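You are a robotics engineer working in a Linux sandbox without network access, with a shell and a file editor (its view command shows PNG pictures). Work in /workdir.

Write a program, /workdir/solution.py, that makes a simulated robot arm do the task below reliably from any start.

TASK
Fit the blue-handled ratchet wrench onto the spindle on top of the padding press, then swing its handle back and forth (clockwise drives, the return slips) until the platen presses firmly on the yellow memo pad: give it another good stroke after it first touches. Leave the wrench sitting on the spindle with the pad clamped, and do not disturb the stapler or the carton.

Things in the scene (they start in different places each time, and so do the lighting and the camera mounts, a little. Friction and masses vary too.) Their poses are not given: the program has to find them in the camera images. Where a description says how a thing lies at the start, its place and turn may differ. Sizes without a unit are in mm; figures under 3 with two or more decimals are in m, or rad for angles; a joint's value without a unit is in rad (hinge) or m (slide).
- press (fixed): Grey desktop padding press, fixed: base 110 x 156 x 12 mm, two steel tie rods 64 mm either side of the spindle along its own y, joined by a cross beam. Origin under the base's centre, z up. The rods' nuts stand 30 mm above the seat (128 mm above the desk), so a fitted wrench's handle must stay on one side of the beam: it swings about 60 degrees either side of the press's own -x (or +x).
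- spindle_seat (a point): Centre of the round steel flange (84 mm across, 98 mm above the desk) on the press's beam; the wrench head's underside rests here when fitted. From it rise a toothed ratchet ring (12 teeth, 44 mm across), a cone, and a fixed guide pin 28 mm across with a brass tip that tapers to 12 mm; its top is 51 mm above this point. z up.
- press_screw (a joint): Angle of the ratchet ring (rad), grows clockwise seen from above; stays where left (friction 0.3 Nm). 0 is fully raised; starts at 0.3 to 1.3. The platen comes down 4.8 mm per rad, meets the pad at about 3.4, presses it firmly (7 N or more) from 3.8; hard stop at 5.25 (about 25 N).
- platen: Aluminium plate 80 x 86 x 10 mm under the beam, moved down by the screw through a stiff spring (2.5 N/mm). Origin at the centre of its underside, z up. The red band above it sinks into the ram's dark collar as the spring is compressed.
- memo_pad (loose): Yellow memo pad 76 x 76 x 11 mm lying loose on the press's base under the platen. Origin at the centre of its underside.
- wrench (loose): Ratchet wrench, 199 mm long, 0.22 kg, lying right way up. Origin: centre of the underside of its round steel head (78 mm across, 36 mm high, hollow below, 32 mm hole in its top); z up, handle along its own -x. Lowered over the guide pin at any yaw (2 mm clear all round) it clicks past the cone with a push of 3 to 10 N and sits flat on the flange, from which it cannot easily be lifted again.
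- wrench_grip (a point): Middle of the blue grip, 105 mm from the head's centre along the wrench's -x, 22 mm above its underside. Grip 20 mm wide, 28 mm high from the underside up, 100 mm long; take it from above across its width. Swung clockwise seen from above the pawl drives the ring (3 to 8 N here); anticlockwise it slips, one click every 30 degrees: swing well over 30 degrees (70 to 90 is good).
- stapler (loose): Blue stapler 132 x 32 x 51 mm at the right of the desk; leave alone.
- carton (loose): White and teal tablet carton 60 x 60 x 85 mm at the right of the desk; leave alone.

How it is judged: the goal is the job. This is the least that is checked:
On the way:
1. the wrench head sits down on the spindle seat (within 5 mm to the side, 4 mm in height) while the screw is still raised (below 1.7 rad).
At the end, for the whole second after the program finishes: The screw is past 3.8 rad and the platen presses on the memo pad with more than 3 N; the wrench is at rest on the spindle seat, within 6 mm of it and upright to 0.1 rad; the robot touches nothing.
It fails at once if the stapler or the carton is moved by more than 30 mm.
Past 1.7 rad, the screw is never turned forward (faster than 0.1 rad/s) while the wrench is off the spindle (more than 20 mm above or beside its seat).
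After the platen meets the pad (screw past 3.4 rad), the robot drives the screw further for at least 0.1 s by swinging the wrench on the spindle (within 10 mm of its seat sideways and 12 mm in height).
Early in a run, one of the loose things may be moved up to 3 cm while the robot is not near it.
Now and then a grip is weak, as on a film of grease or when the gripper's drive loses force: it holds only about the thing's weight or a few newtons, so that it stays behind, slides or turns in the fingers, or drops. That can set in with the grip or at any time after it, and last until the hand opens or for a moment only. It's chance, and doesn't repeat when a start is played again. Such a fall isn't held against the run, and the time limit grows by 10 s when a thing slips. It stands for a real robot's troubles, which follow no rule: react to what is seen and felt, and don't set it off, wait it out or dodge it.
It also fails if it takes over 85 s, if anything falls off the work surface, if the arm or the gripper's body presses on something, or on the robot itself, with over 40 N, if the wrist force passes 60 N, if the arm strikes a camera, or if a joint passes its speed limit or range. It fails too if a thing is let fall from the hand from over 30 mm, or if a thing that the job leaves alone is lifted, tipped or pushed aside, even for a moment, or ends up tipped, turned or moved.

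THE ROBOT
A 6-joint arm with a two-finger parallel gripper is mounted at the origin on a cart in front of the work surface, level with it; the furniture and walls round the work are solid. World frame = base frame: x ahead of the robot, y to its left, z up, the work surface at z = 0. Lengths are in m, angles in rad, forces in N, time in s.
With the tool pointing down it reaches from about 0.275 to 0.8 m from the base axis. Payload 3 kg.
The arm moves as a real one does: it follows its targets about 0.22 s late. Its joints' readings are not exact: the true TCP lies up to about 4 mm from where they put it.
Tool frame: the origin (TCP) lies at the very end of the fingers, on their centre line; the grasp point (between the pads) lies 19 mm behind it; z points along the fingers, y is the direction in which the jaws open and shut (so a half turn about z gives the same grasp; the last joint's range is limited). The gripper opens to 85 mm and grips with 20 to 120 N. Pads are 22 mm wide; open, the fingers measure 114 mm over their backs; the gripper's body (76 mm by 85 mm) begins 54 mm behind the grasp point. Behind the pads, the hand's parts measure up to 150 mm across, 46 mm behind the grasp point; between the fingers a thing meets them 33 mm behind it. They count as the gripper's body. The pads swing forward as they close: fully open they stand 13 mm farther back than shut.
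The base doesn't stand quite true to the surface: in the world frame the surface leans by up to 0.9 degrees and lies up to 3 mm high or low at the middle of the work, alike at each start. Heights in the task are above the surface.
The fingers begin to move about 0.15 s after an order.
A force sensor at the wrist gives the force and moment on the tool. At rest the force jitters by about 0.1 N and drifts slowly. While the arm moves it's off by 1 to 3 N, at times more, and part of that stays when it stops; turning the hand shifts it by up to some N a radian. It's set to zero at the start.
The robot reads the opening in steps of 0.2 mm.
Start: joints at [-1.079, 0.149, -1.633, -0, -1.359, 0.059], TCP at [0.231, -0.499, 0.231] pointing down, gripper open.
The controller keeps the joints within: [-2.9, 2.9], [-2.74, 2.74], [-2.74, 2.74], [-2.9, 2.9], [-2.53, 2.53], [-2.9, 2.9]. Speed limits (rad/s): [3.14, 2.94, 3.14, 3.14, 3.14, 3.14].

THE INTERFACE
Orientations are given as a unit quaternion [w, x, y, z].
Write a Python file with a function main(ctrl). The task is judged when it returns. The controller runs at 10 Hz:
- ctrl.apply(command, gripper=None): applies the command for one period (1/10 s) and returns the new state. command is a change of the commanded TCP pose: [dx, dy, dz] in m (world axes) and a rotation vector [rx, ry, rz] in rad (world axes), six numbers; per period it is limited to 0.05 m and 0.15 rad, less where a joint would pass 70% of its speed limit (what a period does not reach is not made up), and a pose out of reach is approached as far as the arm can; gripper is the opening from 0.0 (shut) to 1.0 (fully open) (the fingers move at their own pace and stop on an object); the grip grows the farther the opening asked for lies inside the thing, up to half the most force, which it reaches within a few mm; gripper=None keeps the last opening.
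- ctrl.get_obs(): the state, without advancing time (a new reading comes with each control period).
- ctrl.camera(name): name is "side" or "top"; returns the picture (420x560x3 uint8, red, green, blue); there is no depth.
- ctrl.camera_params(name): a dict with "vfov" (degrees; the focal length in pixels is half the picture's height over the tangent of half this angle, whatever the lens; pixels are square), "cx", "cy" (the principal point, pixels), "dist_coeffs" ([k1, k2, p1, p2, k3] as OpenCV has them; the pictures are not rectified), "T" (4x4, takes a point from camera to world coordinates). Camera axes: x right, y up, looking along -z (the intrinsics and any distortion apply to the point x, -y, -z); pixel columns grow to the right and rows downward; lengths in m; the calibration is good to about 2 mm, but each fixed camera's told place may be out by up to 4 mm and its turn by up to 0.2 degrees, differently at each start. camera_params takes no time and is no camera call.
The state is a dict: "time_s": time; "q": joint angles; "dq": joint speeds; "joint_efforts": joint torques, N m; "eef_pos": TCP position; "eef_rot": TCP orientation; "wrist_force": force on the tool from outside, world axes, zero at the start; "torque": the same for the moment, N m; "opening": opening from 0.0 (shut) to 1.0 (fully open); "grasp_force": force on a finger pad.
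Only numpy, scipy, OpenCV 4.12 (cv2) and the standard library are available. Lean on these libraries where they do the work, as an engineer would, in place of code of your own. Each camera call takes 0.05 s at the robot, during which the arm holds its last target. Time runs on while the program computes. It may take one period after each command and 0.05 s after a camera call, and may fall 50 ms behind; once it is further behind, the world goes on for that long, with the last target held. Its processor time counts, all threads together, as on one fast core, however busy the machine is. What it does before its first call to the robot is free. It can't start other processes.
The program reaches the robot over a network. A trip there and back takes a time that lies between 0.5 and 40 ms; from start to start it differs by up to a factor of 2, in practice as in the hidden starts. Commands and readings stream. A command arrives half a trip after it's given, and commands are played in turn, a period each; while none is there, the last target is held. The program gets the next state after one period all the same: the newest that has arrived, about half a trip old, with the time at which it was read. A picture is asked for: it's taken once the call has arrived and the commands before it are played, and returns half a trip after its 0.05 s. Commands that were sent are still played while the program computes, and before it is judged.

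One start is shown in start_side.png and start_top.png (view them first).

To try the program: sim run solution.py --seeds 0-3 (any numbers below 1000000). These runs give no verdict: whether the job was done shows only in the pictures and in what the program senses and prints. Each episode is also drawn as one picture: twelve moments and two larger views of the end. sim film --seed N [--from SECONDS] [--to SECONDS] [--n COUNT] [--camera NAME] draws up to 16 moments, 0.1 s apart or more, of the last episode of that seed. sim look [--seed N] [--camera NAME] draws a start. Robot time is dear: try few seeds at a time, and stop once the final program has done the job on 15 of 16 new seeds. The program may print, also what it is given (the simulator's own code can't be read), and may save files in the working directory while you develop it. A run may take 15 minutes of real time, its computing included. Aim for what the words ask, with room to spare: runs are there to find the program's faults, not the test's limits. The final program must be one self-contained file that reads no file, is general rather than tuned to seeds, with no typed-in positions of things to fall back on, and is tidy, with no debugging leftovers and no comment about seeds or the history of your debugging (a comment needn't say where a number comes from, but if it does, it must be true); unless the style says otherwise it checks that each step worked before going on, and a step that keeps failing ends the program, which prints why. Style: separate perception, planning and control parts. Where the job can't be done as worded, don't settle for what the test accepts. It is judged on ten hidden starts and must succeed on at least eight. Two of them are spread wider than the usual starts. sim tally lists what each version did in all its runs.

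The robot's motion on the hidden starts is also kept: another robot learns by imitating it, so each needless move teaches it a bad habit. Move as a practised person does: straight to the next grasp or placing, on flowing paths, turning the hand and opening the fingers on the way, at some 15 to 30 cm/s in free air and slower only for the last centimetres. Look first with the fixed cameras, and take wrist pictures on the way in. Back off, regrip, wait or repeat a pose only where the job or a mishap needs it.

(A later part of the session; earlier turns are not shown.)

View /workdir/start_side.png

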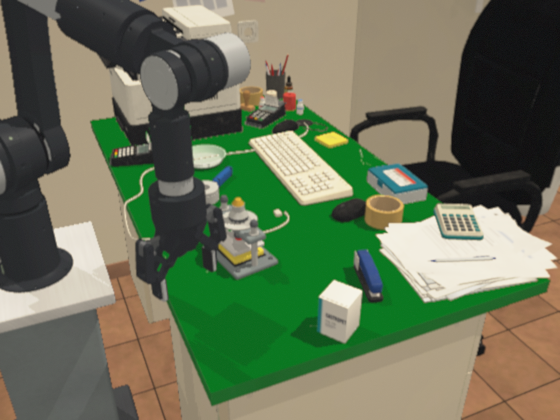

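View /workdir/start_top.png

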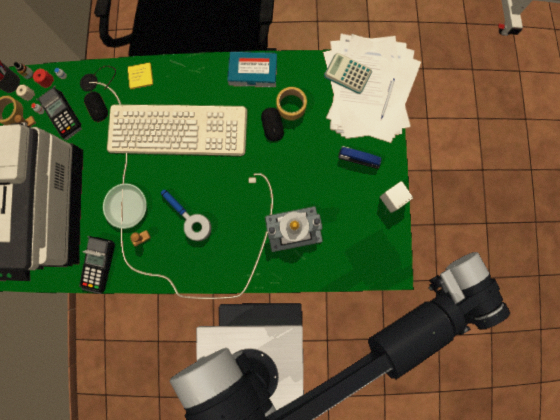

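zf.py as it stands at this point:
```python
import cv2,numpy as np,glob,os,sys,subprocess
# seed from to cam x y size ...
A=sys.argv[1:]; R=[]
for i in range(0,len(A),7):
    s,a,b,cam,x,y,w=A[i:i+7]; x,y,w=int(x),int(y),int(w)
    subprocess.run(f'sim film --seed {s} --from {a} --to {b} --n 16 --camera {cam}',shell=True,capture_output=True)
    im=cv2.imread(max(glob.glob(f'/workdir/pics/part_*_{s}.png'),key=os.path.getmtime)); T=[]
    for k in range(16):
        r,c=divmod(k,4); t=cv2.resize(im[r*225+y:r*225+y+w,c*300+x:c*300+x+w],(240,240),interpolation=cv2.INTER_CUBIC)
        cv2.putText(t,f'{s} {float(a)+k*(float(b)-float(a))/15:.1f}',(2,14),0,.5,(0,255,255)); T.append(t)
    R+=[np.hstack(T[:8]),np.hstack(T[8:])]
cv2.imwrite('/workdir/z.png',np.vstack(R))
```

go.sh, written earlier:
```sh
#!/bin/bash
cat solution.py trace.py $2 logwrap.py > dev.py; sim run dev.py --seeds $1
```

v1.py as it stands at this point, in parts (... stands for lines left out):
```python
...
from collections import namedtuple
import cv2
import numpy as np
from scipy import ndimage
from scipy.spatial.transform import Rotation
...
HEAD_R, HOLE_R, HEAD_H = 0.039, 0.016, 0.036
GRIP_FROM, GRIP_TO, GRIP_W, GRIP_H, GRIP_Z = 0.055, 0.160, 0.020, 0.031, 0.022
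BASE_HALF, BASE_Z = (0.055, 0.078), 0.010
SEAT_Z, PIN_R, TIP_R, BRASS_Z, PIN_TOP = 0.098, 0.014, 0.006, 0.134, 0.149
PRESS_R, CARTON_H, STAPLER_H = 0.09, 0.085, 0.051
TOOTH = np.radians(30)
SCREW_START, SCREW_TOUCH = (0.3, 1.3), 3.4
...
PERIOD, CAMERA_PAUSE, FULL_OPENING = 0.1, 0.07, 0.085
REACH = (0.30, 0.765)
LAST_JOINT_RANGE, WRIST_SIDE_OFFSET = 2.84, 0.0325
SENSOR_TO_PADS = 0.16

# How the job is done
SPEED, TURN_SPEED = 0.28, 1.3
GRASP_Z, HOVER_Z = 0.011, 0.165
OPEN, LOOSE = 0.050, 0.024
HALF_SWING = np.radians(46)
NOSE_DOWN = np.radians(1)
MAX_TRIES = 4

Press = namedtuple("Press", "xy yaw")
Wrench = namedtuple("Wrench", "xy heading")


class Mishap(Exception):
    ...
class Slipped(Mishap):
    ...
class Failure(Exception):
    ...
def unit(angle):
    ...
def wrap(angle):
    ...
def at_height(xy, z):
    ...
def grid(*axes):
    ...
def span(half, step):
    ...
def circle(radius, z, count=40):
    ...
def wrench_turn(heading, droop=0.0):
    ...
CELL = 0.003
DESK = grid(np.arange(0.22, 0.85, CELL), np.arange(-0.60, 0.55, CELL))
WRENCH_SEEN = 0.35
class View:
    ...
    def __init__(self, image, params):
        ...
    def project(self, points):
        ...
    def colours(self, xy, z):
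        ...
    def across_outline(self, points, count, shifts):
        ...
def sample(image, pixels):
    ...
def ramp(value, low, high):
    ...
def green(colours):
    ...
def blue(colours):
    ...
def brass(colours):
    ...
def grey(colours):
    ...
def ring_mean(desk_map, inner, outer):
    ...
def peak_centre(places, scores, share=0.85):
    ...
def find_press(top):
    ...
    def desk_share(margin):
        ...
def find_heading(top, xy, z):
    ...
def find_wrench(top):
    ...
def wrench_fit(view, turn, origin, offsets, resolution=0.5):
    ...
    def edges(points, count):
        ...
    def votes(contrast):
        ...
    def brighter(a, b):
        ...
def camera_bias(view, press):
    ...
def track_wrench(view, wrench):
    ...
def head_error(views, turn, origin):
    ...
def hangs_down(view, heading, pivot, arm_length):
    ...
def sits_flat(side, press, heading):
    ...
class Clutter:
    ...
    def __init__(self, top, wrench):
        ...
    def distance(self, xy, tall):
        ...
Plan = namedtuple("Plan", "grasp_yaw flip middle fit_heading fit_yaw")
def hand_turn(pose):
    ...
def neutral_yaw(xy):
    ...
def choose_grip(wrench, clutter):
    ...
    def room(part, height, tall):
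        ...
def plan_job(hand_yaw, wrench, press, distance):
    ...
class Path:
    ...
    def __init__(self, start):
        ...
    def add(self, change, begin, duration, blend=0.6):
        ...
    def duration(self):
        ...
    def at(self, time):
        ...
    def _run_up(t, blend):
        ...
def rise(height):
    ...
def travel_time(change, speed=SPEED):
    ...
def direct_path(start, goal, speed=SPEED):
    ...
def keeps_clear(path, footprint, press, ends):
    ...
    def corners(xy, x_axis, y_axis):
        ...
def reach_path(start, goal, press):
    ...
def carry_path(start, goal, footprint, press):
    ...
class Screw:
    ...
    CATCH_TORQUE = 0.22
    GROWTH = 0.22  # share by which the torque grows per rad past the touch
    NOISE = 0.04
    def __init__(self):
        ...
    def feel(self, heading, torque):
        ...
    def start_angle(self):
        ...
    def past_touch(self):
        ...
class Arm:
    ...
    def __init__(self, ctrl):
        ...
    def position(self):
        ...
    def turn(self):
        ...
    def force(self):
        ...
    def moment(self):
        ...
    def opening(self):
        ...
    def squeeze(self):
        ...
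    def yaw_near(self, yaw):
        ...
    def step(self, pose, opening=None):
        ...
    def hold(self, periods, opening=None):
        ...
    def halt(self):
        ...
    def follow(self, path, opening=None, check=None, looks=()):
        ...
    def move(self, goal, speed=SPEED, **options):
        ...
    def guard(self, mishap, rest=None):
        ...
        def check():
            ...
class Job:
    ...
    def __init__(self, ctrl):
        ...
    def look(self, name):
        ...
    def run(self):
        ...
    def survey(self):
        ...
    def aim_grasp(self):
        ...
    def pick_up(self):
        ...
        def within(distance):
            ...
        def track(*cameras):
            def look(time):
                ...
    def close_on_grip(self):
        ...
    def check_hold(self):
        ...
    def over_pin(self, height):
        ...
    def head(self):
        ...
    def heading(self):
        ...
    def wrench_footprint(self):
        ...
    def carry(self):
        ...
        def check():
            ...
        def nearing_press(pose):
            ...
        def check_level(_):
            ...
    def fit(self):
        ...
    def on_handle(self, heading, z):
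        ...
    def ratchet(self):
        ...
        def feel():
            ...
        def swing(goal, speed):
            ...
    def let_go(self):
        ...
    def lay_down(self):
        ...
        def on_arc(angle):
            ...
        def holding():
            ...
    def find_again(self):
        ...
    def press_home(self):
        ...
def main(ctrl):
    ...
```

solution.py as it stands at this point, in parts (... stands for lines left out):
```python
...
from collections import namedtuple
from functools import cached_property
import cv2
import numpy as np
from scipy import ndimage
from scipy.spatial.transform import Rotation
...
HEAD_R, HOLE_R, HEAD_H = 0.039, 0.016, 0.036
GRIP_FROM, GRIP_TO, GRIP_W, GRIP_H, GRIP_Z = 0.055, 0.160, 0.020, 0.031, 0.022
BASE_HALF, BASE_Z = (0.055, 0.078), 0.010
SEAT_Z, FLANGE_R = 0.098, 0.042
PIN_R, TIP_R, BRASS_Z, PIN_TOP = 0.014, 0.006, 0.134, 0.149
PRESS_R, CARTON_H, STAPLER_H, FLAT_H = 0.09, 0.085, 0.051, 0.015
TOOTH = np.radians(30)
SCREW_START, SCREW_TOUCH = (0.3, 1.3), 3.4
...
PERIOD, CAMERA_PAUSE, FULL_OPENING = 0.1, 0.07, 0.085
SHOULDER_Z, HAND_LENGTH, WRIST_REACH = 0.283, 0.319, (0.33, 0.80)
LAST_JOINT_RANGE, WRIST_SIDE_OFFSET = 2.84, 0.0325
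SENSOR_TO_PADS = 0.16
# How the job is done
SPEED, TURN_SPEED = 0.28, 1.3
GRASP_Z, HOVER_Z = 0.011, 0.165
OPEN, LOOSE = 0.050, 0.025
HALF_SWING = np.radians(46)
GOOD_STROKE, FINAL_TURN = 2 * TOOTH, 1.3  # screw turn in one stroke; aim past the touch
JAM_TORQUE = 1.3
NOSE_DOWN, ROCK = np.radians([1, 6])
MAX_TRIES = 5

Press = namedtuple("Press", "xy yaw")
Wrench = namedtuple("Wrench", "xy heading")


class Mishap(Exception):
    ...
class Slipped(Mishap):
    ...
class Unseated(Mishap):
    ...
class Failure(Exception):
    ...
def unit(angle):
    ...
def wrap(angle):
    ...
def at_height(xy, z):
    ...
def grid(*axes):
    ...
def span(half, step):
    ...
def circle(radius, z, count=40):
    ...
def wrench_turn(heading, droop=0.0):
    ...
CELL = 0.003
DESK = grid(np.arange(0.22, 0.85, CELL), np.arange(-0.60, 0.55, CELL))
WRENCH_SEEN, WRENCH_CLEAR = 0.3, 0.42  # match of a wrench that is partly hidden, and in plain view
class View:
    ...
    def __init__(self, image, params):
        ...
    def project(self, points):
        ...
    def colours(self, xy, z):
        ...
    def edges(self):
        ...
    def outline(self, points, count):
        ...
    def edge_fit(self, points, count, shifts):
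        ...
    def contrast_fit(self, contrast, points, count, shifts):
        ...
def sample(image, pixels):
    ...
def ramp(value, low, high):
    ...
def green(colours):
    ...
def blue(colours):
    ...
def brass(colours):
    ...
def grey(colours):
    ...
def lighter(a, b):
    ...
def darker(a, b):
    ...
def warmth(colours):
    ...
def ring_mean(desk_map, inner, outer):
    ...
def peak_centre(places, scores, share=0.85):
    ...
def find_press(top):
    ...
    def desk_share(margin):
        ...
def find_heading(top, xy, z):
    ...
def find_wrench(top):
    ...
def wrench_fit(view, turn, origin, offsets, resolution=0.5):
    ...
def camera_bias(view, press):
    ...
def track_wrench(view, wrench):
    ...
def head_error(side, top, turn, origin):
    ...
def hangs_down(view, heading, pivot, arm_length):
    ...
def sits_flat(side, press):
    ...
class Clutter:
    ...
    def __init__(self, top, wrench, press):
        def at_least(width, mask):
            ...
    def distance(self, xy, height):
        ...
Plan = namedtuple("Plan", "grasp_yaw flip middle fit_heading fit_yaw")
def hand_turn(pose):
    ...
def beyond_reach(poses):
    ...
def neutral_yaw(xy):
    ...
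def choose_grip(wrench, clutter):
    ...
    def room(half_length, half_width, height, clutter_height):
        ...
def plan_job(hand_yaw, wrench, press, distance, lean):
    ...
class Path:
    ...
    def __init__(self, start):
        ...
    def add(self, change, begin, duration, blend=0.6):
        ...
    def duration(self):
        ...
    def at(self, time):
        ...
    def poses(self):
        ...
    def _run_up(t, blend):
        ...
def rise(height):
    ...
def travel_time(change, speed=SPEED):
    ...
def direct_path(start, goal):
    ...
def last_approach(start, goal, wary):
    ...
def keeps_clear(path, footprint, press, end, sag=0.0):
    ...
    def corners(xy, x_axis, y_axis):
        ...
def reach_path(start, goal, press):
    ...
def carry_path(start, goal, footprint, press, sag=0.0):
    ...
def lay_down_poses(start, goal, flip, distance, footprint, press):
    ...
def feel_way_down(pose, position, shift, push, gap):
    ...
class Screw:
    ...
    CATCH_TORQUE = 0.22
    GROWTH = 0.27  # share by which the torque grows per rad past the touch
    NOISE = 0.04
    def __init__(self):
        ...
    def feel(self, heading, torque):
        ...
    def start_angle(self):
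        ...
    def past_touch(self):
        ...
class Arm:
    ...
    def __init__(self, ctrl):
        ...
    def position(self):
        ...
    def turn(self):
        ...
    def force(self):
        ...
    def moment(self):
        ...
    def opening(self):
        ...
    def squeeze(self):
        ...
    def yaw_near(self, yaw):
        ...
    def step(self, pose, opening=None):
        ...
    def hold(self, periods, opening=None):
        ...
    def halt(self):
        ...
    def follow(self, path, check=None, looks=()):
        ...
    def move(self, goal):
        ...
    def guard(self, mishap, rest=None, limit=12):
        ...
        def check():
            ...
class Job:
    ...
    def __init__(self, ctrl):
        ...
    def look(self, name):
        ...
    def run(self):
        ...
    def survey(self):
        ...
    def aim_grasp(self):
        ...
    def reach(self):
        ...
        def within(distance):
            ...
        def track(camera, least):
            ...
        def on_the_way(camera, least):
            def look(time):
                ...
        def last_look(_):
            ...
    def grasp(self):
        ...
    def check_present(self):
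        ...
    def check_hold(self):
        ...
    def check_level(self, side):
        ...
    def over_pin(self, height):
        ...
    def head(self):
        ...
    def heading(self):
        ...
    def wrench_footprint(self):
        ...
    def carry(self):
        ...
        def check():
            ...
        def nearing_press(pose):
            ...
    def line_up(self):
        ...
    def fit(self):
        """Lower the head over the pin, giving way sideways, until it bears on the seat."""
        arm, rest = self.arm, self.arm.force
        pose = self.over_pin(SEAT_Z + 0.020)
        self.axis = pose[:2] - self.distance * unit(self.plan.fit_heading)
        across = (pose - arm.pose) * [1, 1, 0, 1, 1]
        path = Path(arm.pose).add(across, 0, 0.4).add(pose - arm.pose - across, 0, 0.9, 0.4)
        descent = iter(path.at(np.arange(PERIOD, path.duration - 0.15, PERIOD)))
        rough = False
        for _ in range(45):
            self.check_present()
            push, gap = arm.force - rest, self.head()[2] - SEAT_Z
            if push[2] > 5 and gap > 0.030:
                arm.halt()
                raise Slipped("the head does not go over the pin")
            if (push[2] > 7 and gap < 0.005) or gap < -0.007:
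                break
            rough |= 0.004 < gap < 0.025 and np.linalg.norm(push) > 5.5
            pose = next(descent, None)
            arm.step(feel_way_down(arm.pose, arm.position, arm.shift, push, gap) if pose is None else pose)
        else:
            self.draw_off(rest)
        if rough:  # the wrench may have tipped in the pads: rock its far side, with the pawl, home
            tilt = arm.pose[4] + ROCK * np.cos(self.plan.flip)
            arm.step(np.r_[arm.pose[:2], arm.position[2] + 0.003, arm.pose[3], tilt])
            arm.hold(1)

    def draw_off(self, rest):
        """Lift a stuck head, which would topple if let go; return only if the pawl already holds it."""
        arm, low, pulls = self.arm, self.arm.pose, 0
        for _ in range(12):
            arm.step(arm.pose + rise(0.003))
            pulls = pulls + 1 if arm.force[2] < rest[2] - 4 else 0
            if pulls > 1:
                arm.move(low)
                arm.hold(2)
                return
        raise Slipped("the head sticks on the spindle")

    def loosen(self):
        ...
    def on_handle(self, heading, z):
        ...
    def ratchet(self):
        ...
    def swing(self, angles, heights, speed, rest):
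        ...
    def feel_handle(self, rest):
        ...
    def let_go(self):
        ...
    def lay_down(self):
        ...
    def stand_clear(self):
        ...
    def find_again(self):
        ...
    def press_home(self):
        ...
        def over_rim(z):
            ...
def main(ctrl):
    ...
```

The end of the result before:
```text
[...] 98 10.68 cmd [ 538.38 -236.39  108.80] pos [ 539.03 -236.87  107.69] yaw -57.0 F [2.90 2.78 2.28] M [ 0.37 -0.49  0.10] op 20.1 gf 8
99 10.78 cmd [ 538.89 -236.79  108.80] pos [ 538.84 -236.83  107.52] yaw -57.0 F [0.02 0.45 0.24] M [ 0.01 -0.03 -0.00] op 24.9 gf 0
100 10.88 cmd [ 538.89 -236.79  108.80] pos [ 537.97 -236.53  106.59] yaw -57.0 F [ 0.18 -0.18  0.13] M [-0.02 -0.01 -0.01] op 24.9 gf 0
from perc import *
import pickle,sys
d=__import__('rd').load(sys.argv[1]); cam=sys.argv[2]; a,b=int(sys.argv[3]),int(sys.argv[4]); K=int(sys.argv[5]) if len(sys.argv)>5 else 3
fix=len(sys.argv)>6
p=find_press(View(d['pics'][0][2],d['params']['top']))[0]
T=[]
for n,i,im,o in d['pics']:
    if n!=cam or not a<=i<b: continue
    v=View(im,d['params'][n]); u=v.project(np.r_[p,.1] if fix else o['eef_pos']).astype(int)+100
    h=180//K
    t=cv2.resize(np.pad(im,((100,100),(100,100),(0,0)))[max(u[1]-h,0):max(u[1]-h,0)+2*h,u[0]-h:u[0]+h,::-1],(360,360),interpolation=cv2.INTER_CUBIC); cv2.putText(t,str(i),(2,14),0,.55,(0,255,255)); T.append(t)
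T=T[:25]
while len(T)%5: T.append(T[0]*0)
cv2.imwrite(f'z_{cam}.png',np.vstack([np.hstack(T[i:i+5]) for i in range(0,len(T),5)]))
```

```bash
cd /workdir && cat > e1.py <<'EOF'
exec(open('ed.py').read())
rep("NOSE_DOWN, ROCK = np.radians([1, 6])","NOSE_DOWN = np.radians(1)")
rep("        rough = False\n","")
rep("            rough |= 0.004 < gap < 0.025 and np.linalg.norm(push) > 5.5\n","")
rep("""            if (push[2] > 7 and gap < 0.005) or gap < -0.007:
                break
""","""            if (push[2] > 7 and gap < 0.005) or gap < -0.007:
                return
""")
between("        else:\n            self.draw_off(rest)","\n    def draw_off","        self.draw_off(rest)\n")
save()
EOF
python3 e1.py; sed -n '/def fit/,/def loosen/p' solution.py; cat > h.py <<'EOF'

def _stop(s): raise Failure('dev stop')
Job.ratchet=_stop; Job.find_again=_stop
_he=head_error
def head_error(*a):
    e,m=_he(*a); return e+[0.004,0.004,0],m
EOF
./go.sh 3015,4005 h.py
```

```text
    def fit(self):
        """Lower the head over the pin, giving way sideways, until it bears on the seat."""
        arm, rest = self.arm, self.arm.force
        pose = self.over_pin(SEAT_Z + 0.020)
        self.axis = pose[:2] - self.distance * unit(self.plan.fit_heading)
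        across = (pose - arm.pose) * [1, 1, 0, 1, 1]
        path = Path(arm.pose).add(across, 0, 0.4).add(pose - arm.pose - across, 0, 0.9, 0.4)
        descent = iter(path.at(np.arange(PERIOD, path.duration - 0.15, PERIOD)))
        for _ in range(45):
            self.check_present()
            push, gap = arm.force - rest, self.head()[2] - SEAT_Z
            if push[2] > 5 and gap > 0.030:
                arm.halt()
                raise Slipped("the head does not go over the pin")
            if (push[2] > 7 and gap < 0.005) or gap < -0.007:
                return
            pose = next(descent, None)
            arm.step(feel_way_down(arm.pose, arm.position, arm.shift, push, gap) if pose is None else pose)
        self.draw_off(rest)

    def draw_off(self, rest):
        """Lift a stuck head, which would topple if let go; return only if the pawl already holds it."""
        arm, low, pulls = self.arm, self.arm.pose, 0
        for _ in range(12):
            arm.step(arm.pose + rise(0.003))
            pulls = pulls + 1 if arm.force[2] < rest[2] - 4 else 0
            if pulls > 1:
                arm.move(low)
                arm.hold(2)
                return
        raise Slipped("the head sticks on the spindle")

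    def loosen(self):
seed 3015: ran (13.53 s, 0.13 s of it while the program computed)
  peaks (forces smoothed over 0.04 s; joint_speed as a share of its limit): {'wrist_N': 19.97, 'joint_speed': 0.54}
  printed:
    log /workdir/data/r30482_49826.pkl
    [0 0.1s] find_press Press(xy=array([ 0.6309, -0.2265]), yaw=np.float64(-0.07811277907874818))
    [0 0.1s] find_wrench (Wrench(xy=array([ 0.5288, -0.0585]), heading=np.float64(1.263483444655187)), [0.74])
    [0 0.2s] plan_job (array([-1.8781,  3.1416,  3.0635,  2.2606, -0.881 ]), np.float64(0.08))
    [16 1.9s] track_wrench ('top', array([0., 0.]), [0.73])
    [22 2.6s] track_wrench ('side', array([ 0.0092, -0.0109]), [0.53])
    [26 3.0s] track_wrench ('side', array([0., 0.]), [0.31])
    [58 6.3s] hangs_down (np.False_, [0.21, 0.27, 0.28, 0.17, 0.13])
    [72 8.0s] head_error ((array([-0.0012,  0.0004,  0.0011]), np.float32(0.3217213)), [0.34, 0.29])
    [114 12.2s] sits_flat (np.True_, [])
    [114 12.2s] Stopped: dev stop.
seed 4005: ran (11.09 s, 0.11 s of it while the program computed)
  peaks (forces smoothed over 0.04 s; joint_speed as a share of its limit): {'wrist_N': 18.63, 'joint_speed': 0.23}
  printed:
    log /workdir/data/r30482_18284.pkl
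    [0 0.1s] find_press Press(xy=array([0.6196, 0.108 ]), yaw=np.float64(0.11301287726576865))
    [0 0.1s] find_wrench (Wrench(xy=array([ 0.4241, -0.136 ]), heading=np.float64(0.4066932642744148)), [0.85])
    [0 0.2s] plan_job (array([0.4067, 0.    , 0.113 , 0.9159, 0.9159]), np.float64(0.08))
    [12 1.5s] track_wrench ('top', array([0., 0.]), [0.86])
    [17 2.0s] track_wrench ('side', array([0., 0.]), [0.55])
    [22 2.6s] track_wrench ('side', array([0., 0.]), [0.47])
    [47 5.2s] hangs_down (False, [0.54])
    [58 6.5s] head_error ((array([ 0.0026, -0.0051, -0.0005]), np.float32(0.54340714)), [0.56, 0.4])
    [90 9.8s] sits_flat (np.True_, [])
    [90 9.8s] Stopped: dev stop.
seed 3015 drawn, picture: /workdir/pics/film_100_3015.png
seed 4005 drawn, picture: /workdir/pics/film_100_4005.png
2 run
```

```bash
cd /workdir && cp solution.py v6.py && sim run solution.py --seeds 5000-5007 | grep -v drawn
```

```text
seed 5000: ran (24.11 s, 0.16 s of it while the program computed)
  peaks (forces smoothed over 0.04 s; joint_speed as a share of its limit): {'wrist_N': 16.68, 'joint_speed': 0.37}
  printed:
    Done: the screw is about 1.3 rad past the platen's first touch.
seed 5001: ran (24.55 s, 0.16 s of it while the program computed)
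  peaks (forces smoothed over 0.04 s; joint_speed as a share of its limit): {'wrist_N': 18.97, 'joint_speed': 0.56}
  printed:
    Done: the screw is about 1.3 rad past the platen's first touch.
seed 5002: ran (26.92 s, 0.16 s of it while the program computed)
  peaks (forces smoothed over 0.04 s; joint_speed as a share of its limit): {'wrist_N': 16.55, 'joint_speed': 0.37}
  printed:
    Mishap: the grip has gone weak.
    Done: the screw is about 1.2 rad past the platen's first touch.
seed 5003: ran (26.35 s, 0.15 s of it while the program computed)
  peaks (forces smoothed over 0.04 s; joint_speed as a share of its limit): {'wrist_N': 20.7, 'joint_speed': 0.36}
  printed:
    Mishap: the grip has gone weak.
    Done: the screw is about 1.2 rad past the platen's first touch.
seed 5004: ran (25.11 s, 0.15 s of it while the program computed)
  peaks (forces smoothed over 0.04 s; joint_speed as a share of its limit): {'wrist_N': 18.52, 'joint_speed': 0.52}
  printed:
    Done: the screw is about 1.2 rad past the platen's first touch.
seed 5005: ran (24.85 s, 0.15 s of it while the program computed)
  peaks (forces smoothed over 0.04 s; joint_speed as a share of its limit): {'wrist_N': 17.0, 'joint_speed': 0.55}
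  printed:
    Done: the screw is about 1.4 rad past the platen's first touch.
seed 5006: ran (29.44 s, 0.14 s of it while the program computed)
  peaks (forces smoothed over 0.04 s; joint_speed as a share of its limit): {'wrist_N': 15.35, 'joint_speed': 0.37}
  printed:
    Mishap: the grip has gone weak.
    Mishap: the grip has gone weak.
    Done: the screw is about 1.1 rad past the platen's first touch.
seed 5007: ran (32.8 s, 0.16 s of it while the program computed)
  peaks (forces smoothed over 0.04 s; joint_speed as a share of its limit): {'wrist_N': 20.9, 'joint_speed': 0.49}
  printed:
    Mishap: the wrench has not clicked home.
    Done: the screw is about 1.0 rad past the platen's first touch.
8 run
```

```bash
cd /workdir && sim run solution.py --seeds 5008-5015 | grep -v drawn; sim tally | tail -1
```

```text
seed 5008: ran (24.43 s, 0.12 s of it while the program computed)
  peaks (forces smoothed over 0.04 s; joint_speed as a share of its limit): {'wrist_N': 17.92, 'joint_speed': 0.37}
  printed:
    Done: the screw is about 1.2 rad past the platen's first touch.
seed 5009: ran (26.47 s, 0.07 s of it while the program computed)
  peaks (forces smoothed over 0.04 s; joint_speed as a share of its limit): {'wrist_N': 22.35, 'joint_speed': 0.48}
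  printed:
    Done: the screw is about 1.1 rad past the platen's first touch.
seed 5010: ran (25.03 s, 0.11 s of it while the program computed)
  peaks (forces smoothed over 0.04 s; joint_speed as a share of its limit): {'wrist_N': 19.02, 'joint_speed': 0.38}
  printed:
    Done: the screw is about 1.2 rad past the platen's first touch.
seed 5011: ran (24.98 s, 0.07 s of it while the program computed)
  peaks (forces smoothed over 0.04 s; joint_speed as a share of its limit): {'wrist_N': 22.29, 'joint_speed': 0.5}
  printed:
    Done: the screw is about 1.4 rad past the platen's first touch.
seed 5012: ran (23.82 s, 0.12 s of it while the program computed)
  peaks (forces smoothed over 0.04 s; joint_speed as a share of its limit): {'wrist_N': 18.77, 'joint_speed': 0.37}
  printed:
    Done: the screw is about 1.2 rad past the platen's first touch.
seed 5013: ran (24.62 s, 0.12 s of it while the program computed)
  peaks (forces smoothed over 0.04 s; joint_speed as a share of its limit): {'wrist_N': 16.25, 'joint_speed': 0.37}
  printed:
    Done: the screw is about 1.4 rad past the platen's first touch.
seed 5014: ran (26.65 s, 0.12 s of it while the program computed)
  peaks (forces smoothed over 0.04 s; joint_speed as a share of its limit): {'wrist_N': 15.11, 'joint_speed': 0.37}
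  printed:
    Mishap: the grip has gone weak.
    Done: the screw is about 1.1 rad past the platen's first touch.
seed 5015: ran (25.91 s, 0.11 s of it while the program computed)
  peaks (forces smoothed over 0.04 s; joint_speed as a share of its limit): {'wrist_N': 19.12, 'joint_speed': 0.49}
  printed:
    Done: the screw is about 1.2 rad past the platen's first touch.
8 run
version 34, solution.py as it stands: 16 runs, on seeds 5000-5015; peak wrist force 22 N, highest fall 0 mm, largest shift of a thing to be left alone 0 mm
```

```bash
cd /workdir && python3 - <<'EOF'
import cv2,numpy as np,glob,os
T=[]
for s in range(5000,5016):
    im=cv2.imread(max(glob.glob(f'pics/film_*_{s}.png'),key=os.path.getmtime))
    e=im[675:,600:]
    f=e.astype(np.float32); b,g,r=f[...,0],f[...,1],f[...,2]
    t=cv2.resize(e[110:390,220:500],(420,420),interpolation=cv2.INTER_CUBIC)
    t=np.clip(t*1.35,0,255).astype(np.uint8)
    cv2.putText(t,str(s),(4,20),0,.7,(0,255,255),2); T.append(t)
cv2.imwrite('z0.png',np.vstack([np.hstack(T[i:i+4]) for i in (0,4)]))
cv2.imwrite('z1.png',np.vstack([np.hstack(T[i:i+4]) for i in (8,12)]))
EOF
```

View /workdir/z0.png

View /workdir/z1.png

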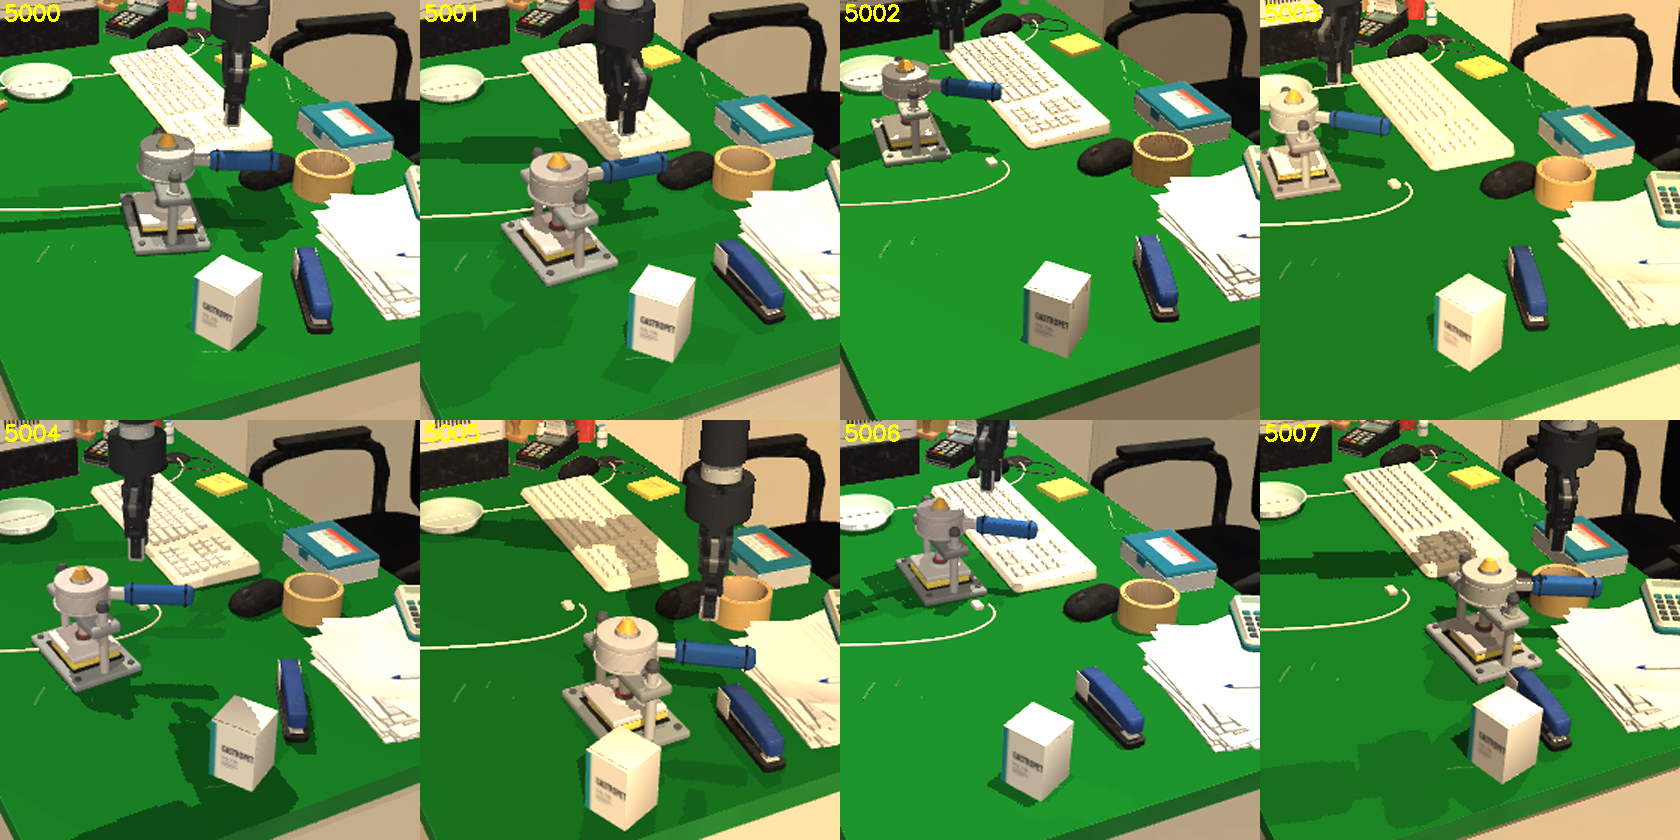

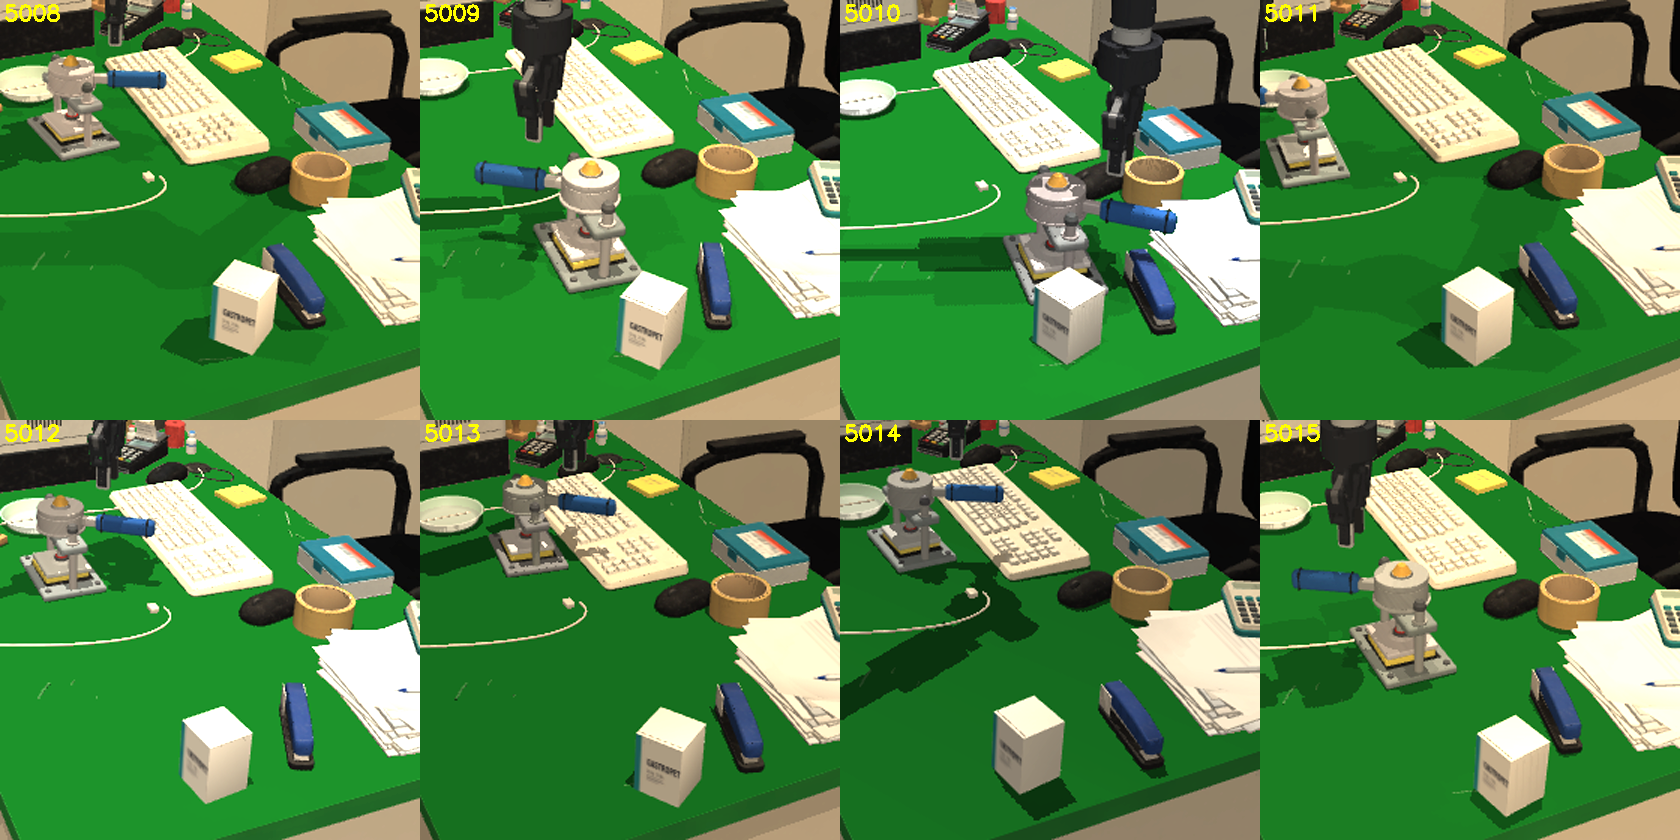

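```bash
cd /workdir && python3 zf.py 5007 7 17.5 side 150 70 90; cmp solution.py v6.py && echo same; awk 'length>120' solution.py | wc -l; grep -n -i -E 'seed|debug|open\(' solution.py; grep -n '^import\|^from' solution.py
```

View /workdir/z.png

```text
same
0
7:from collections import namedtuple
8:from functools import cached_property
10:import cv2
11:import numpy as np
12:from scipy import ndimage
13:from scipy.spatial.transform import Rotation
```

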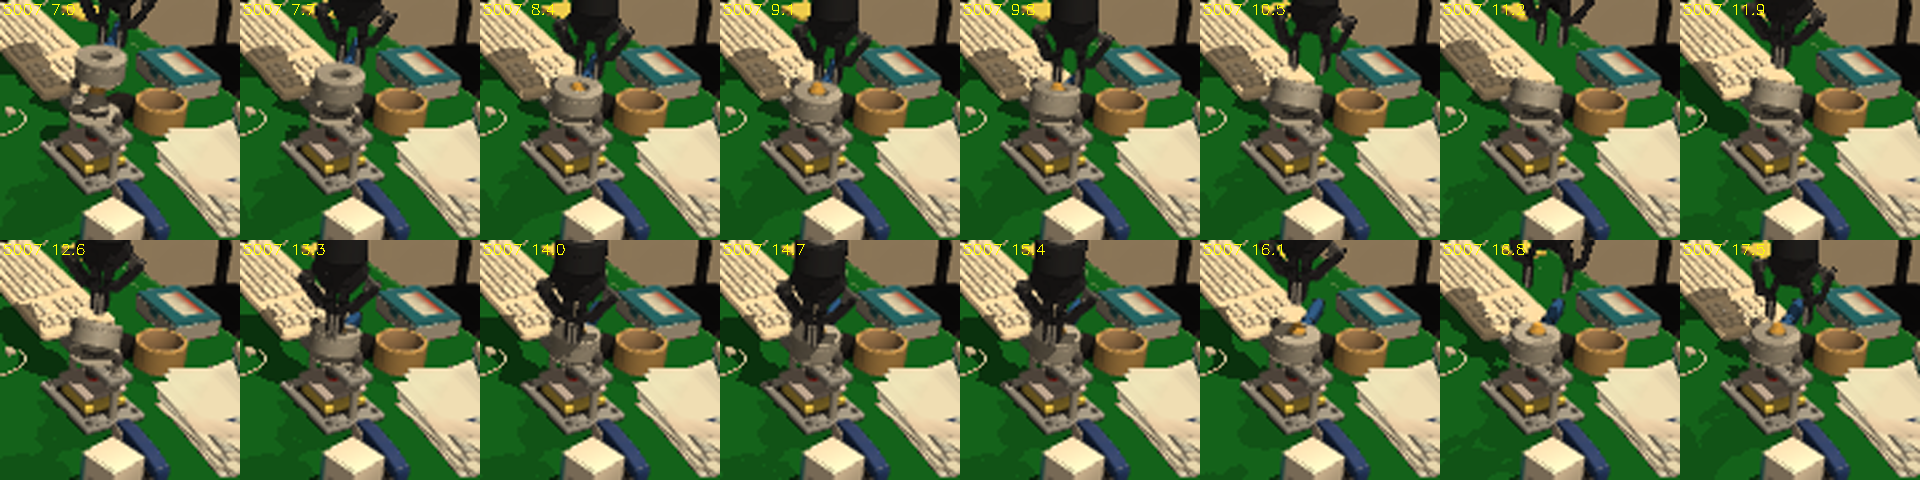

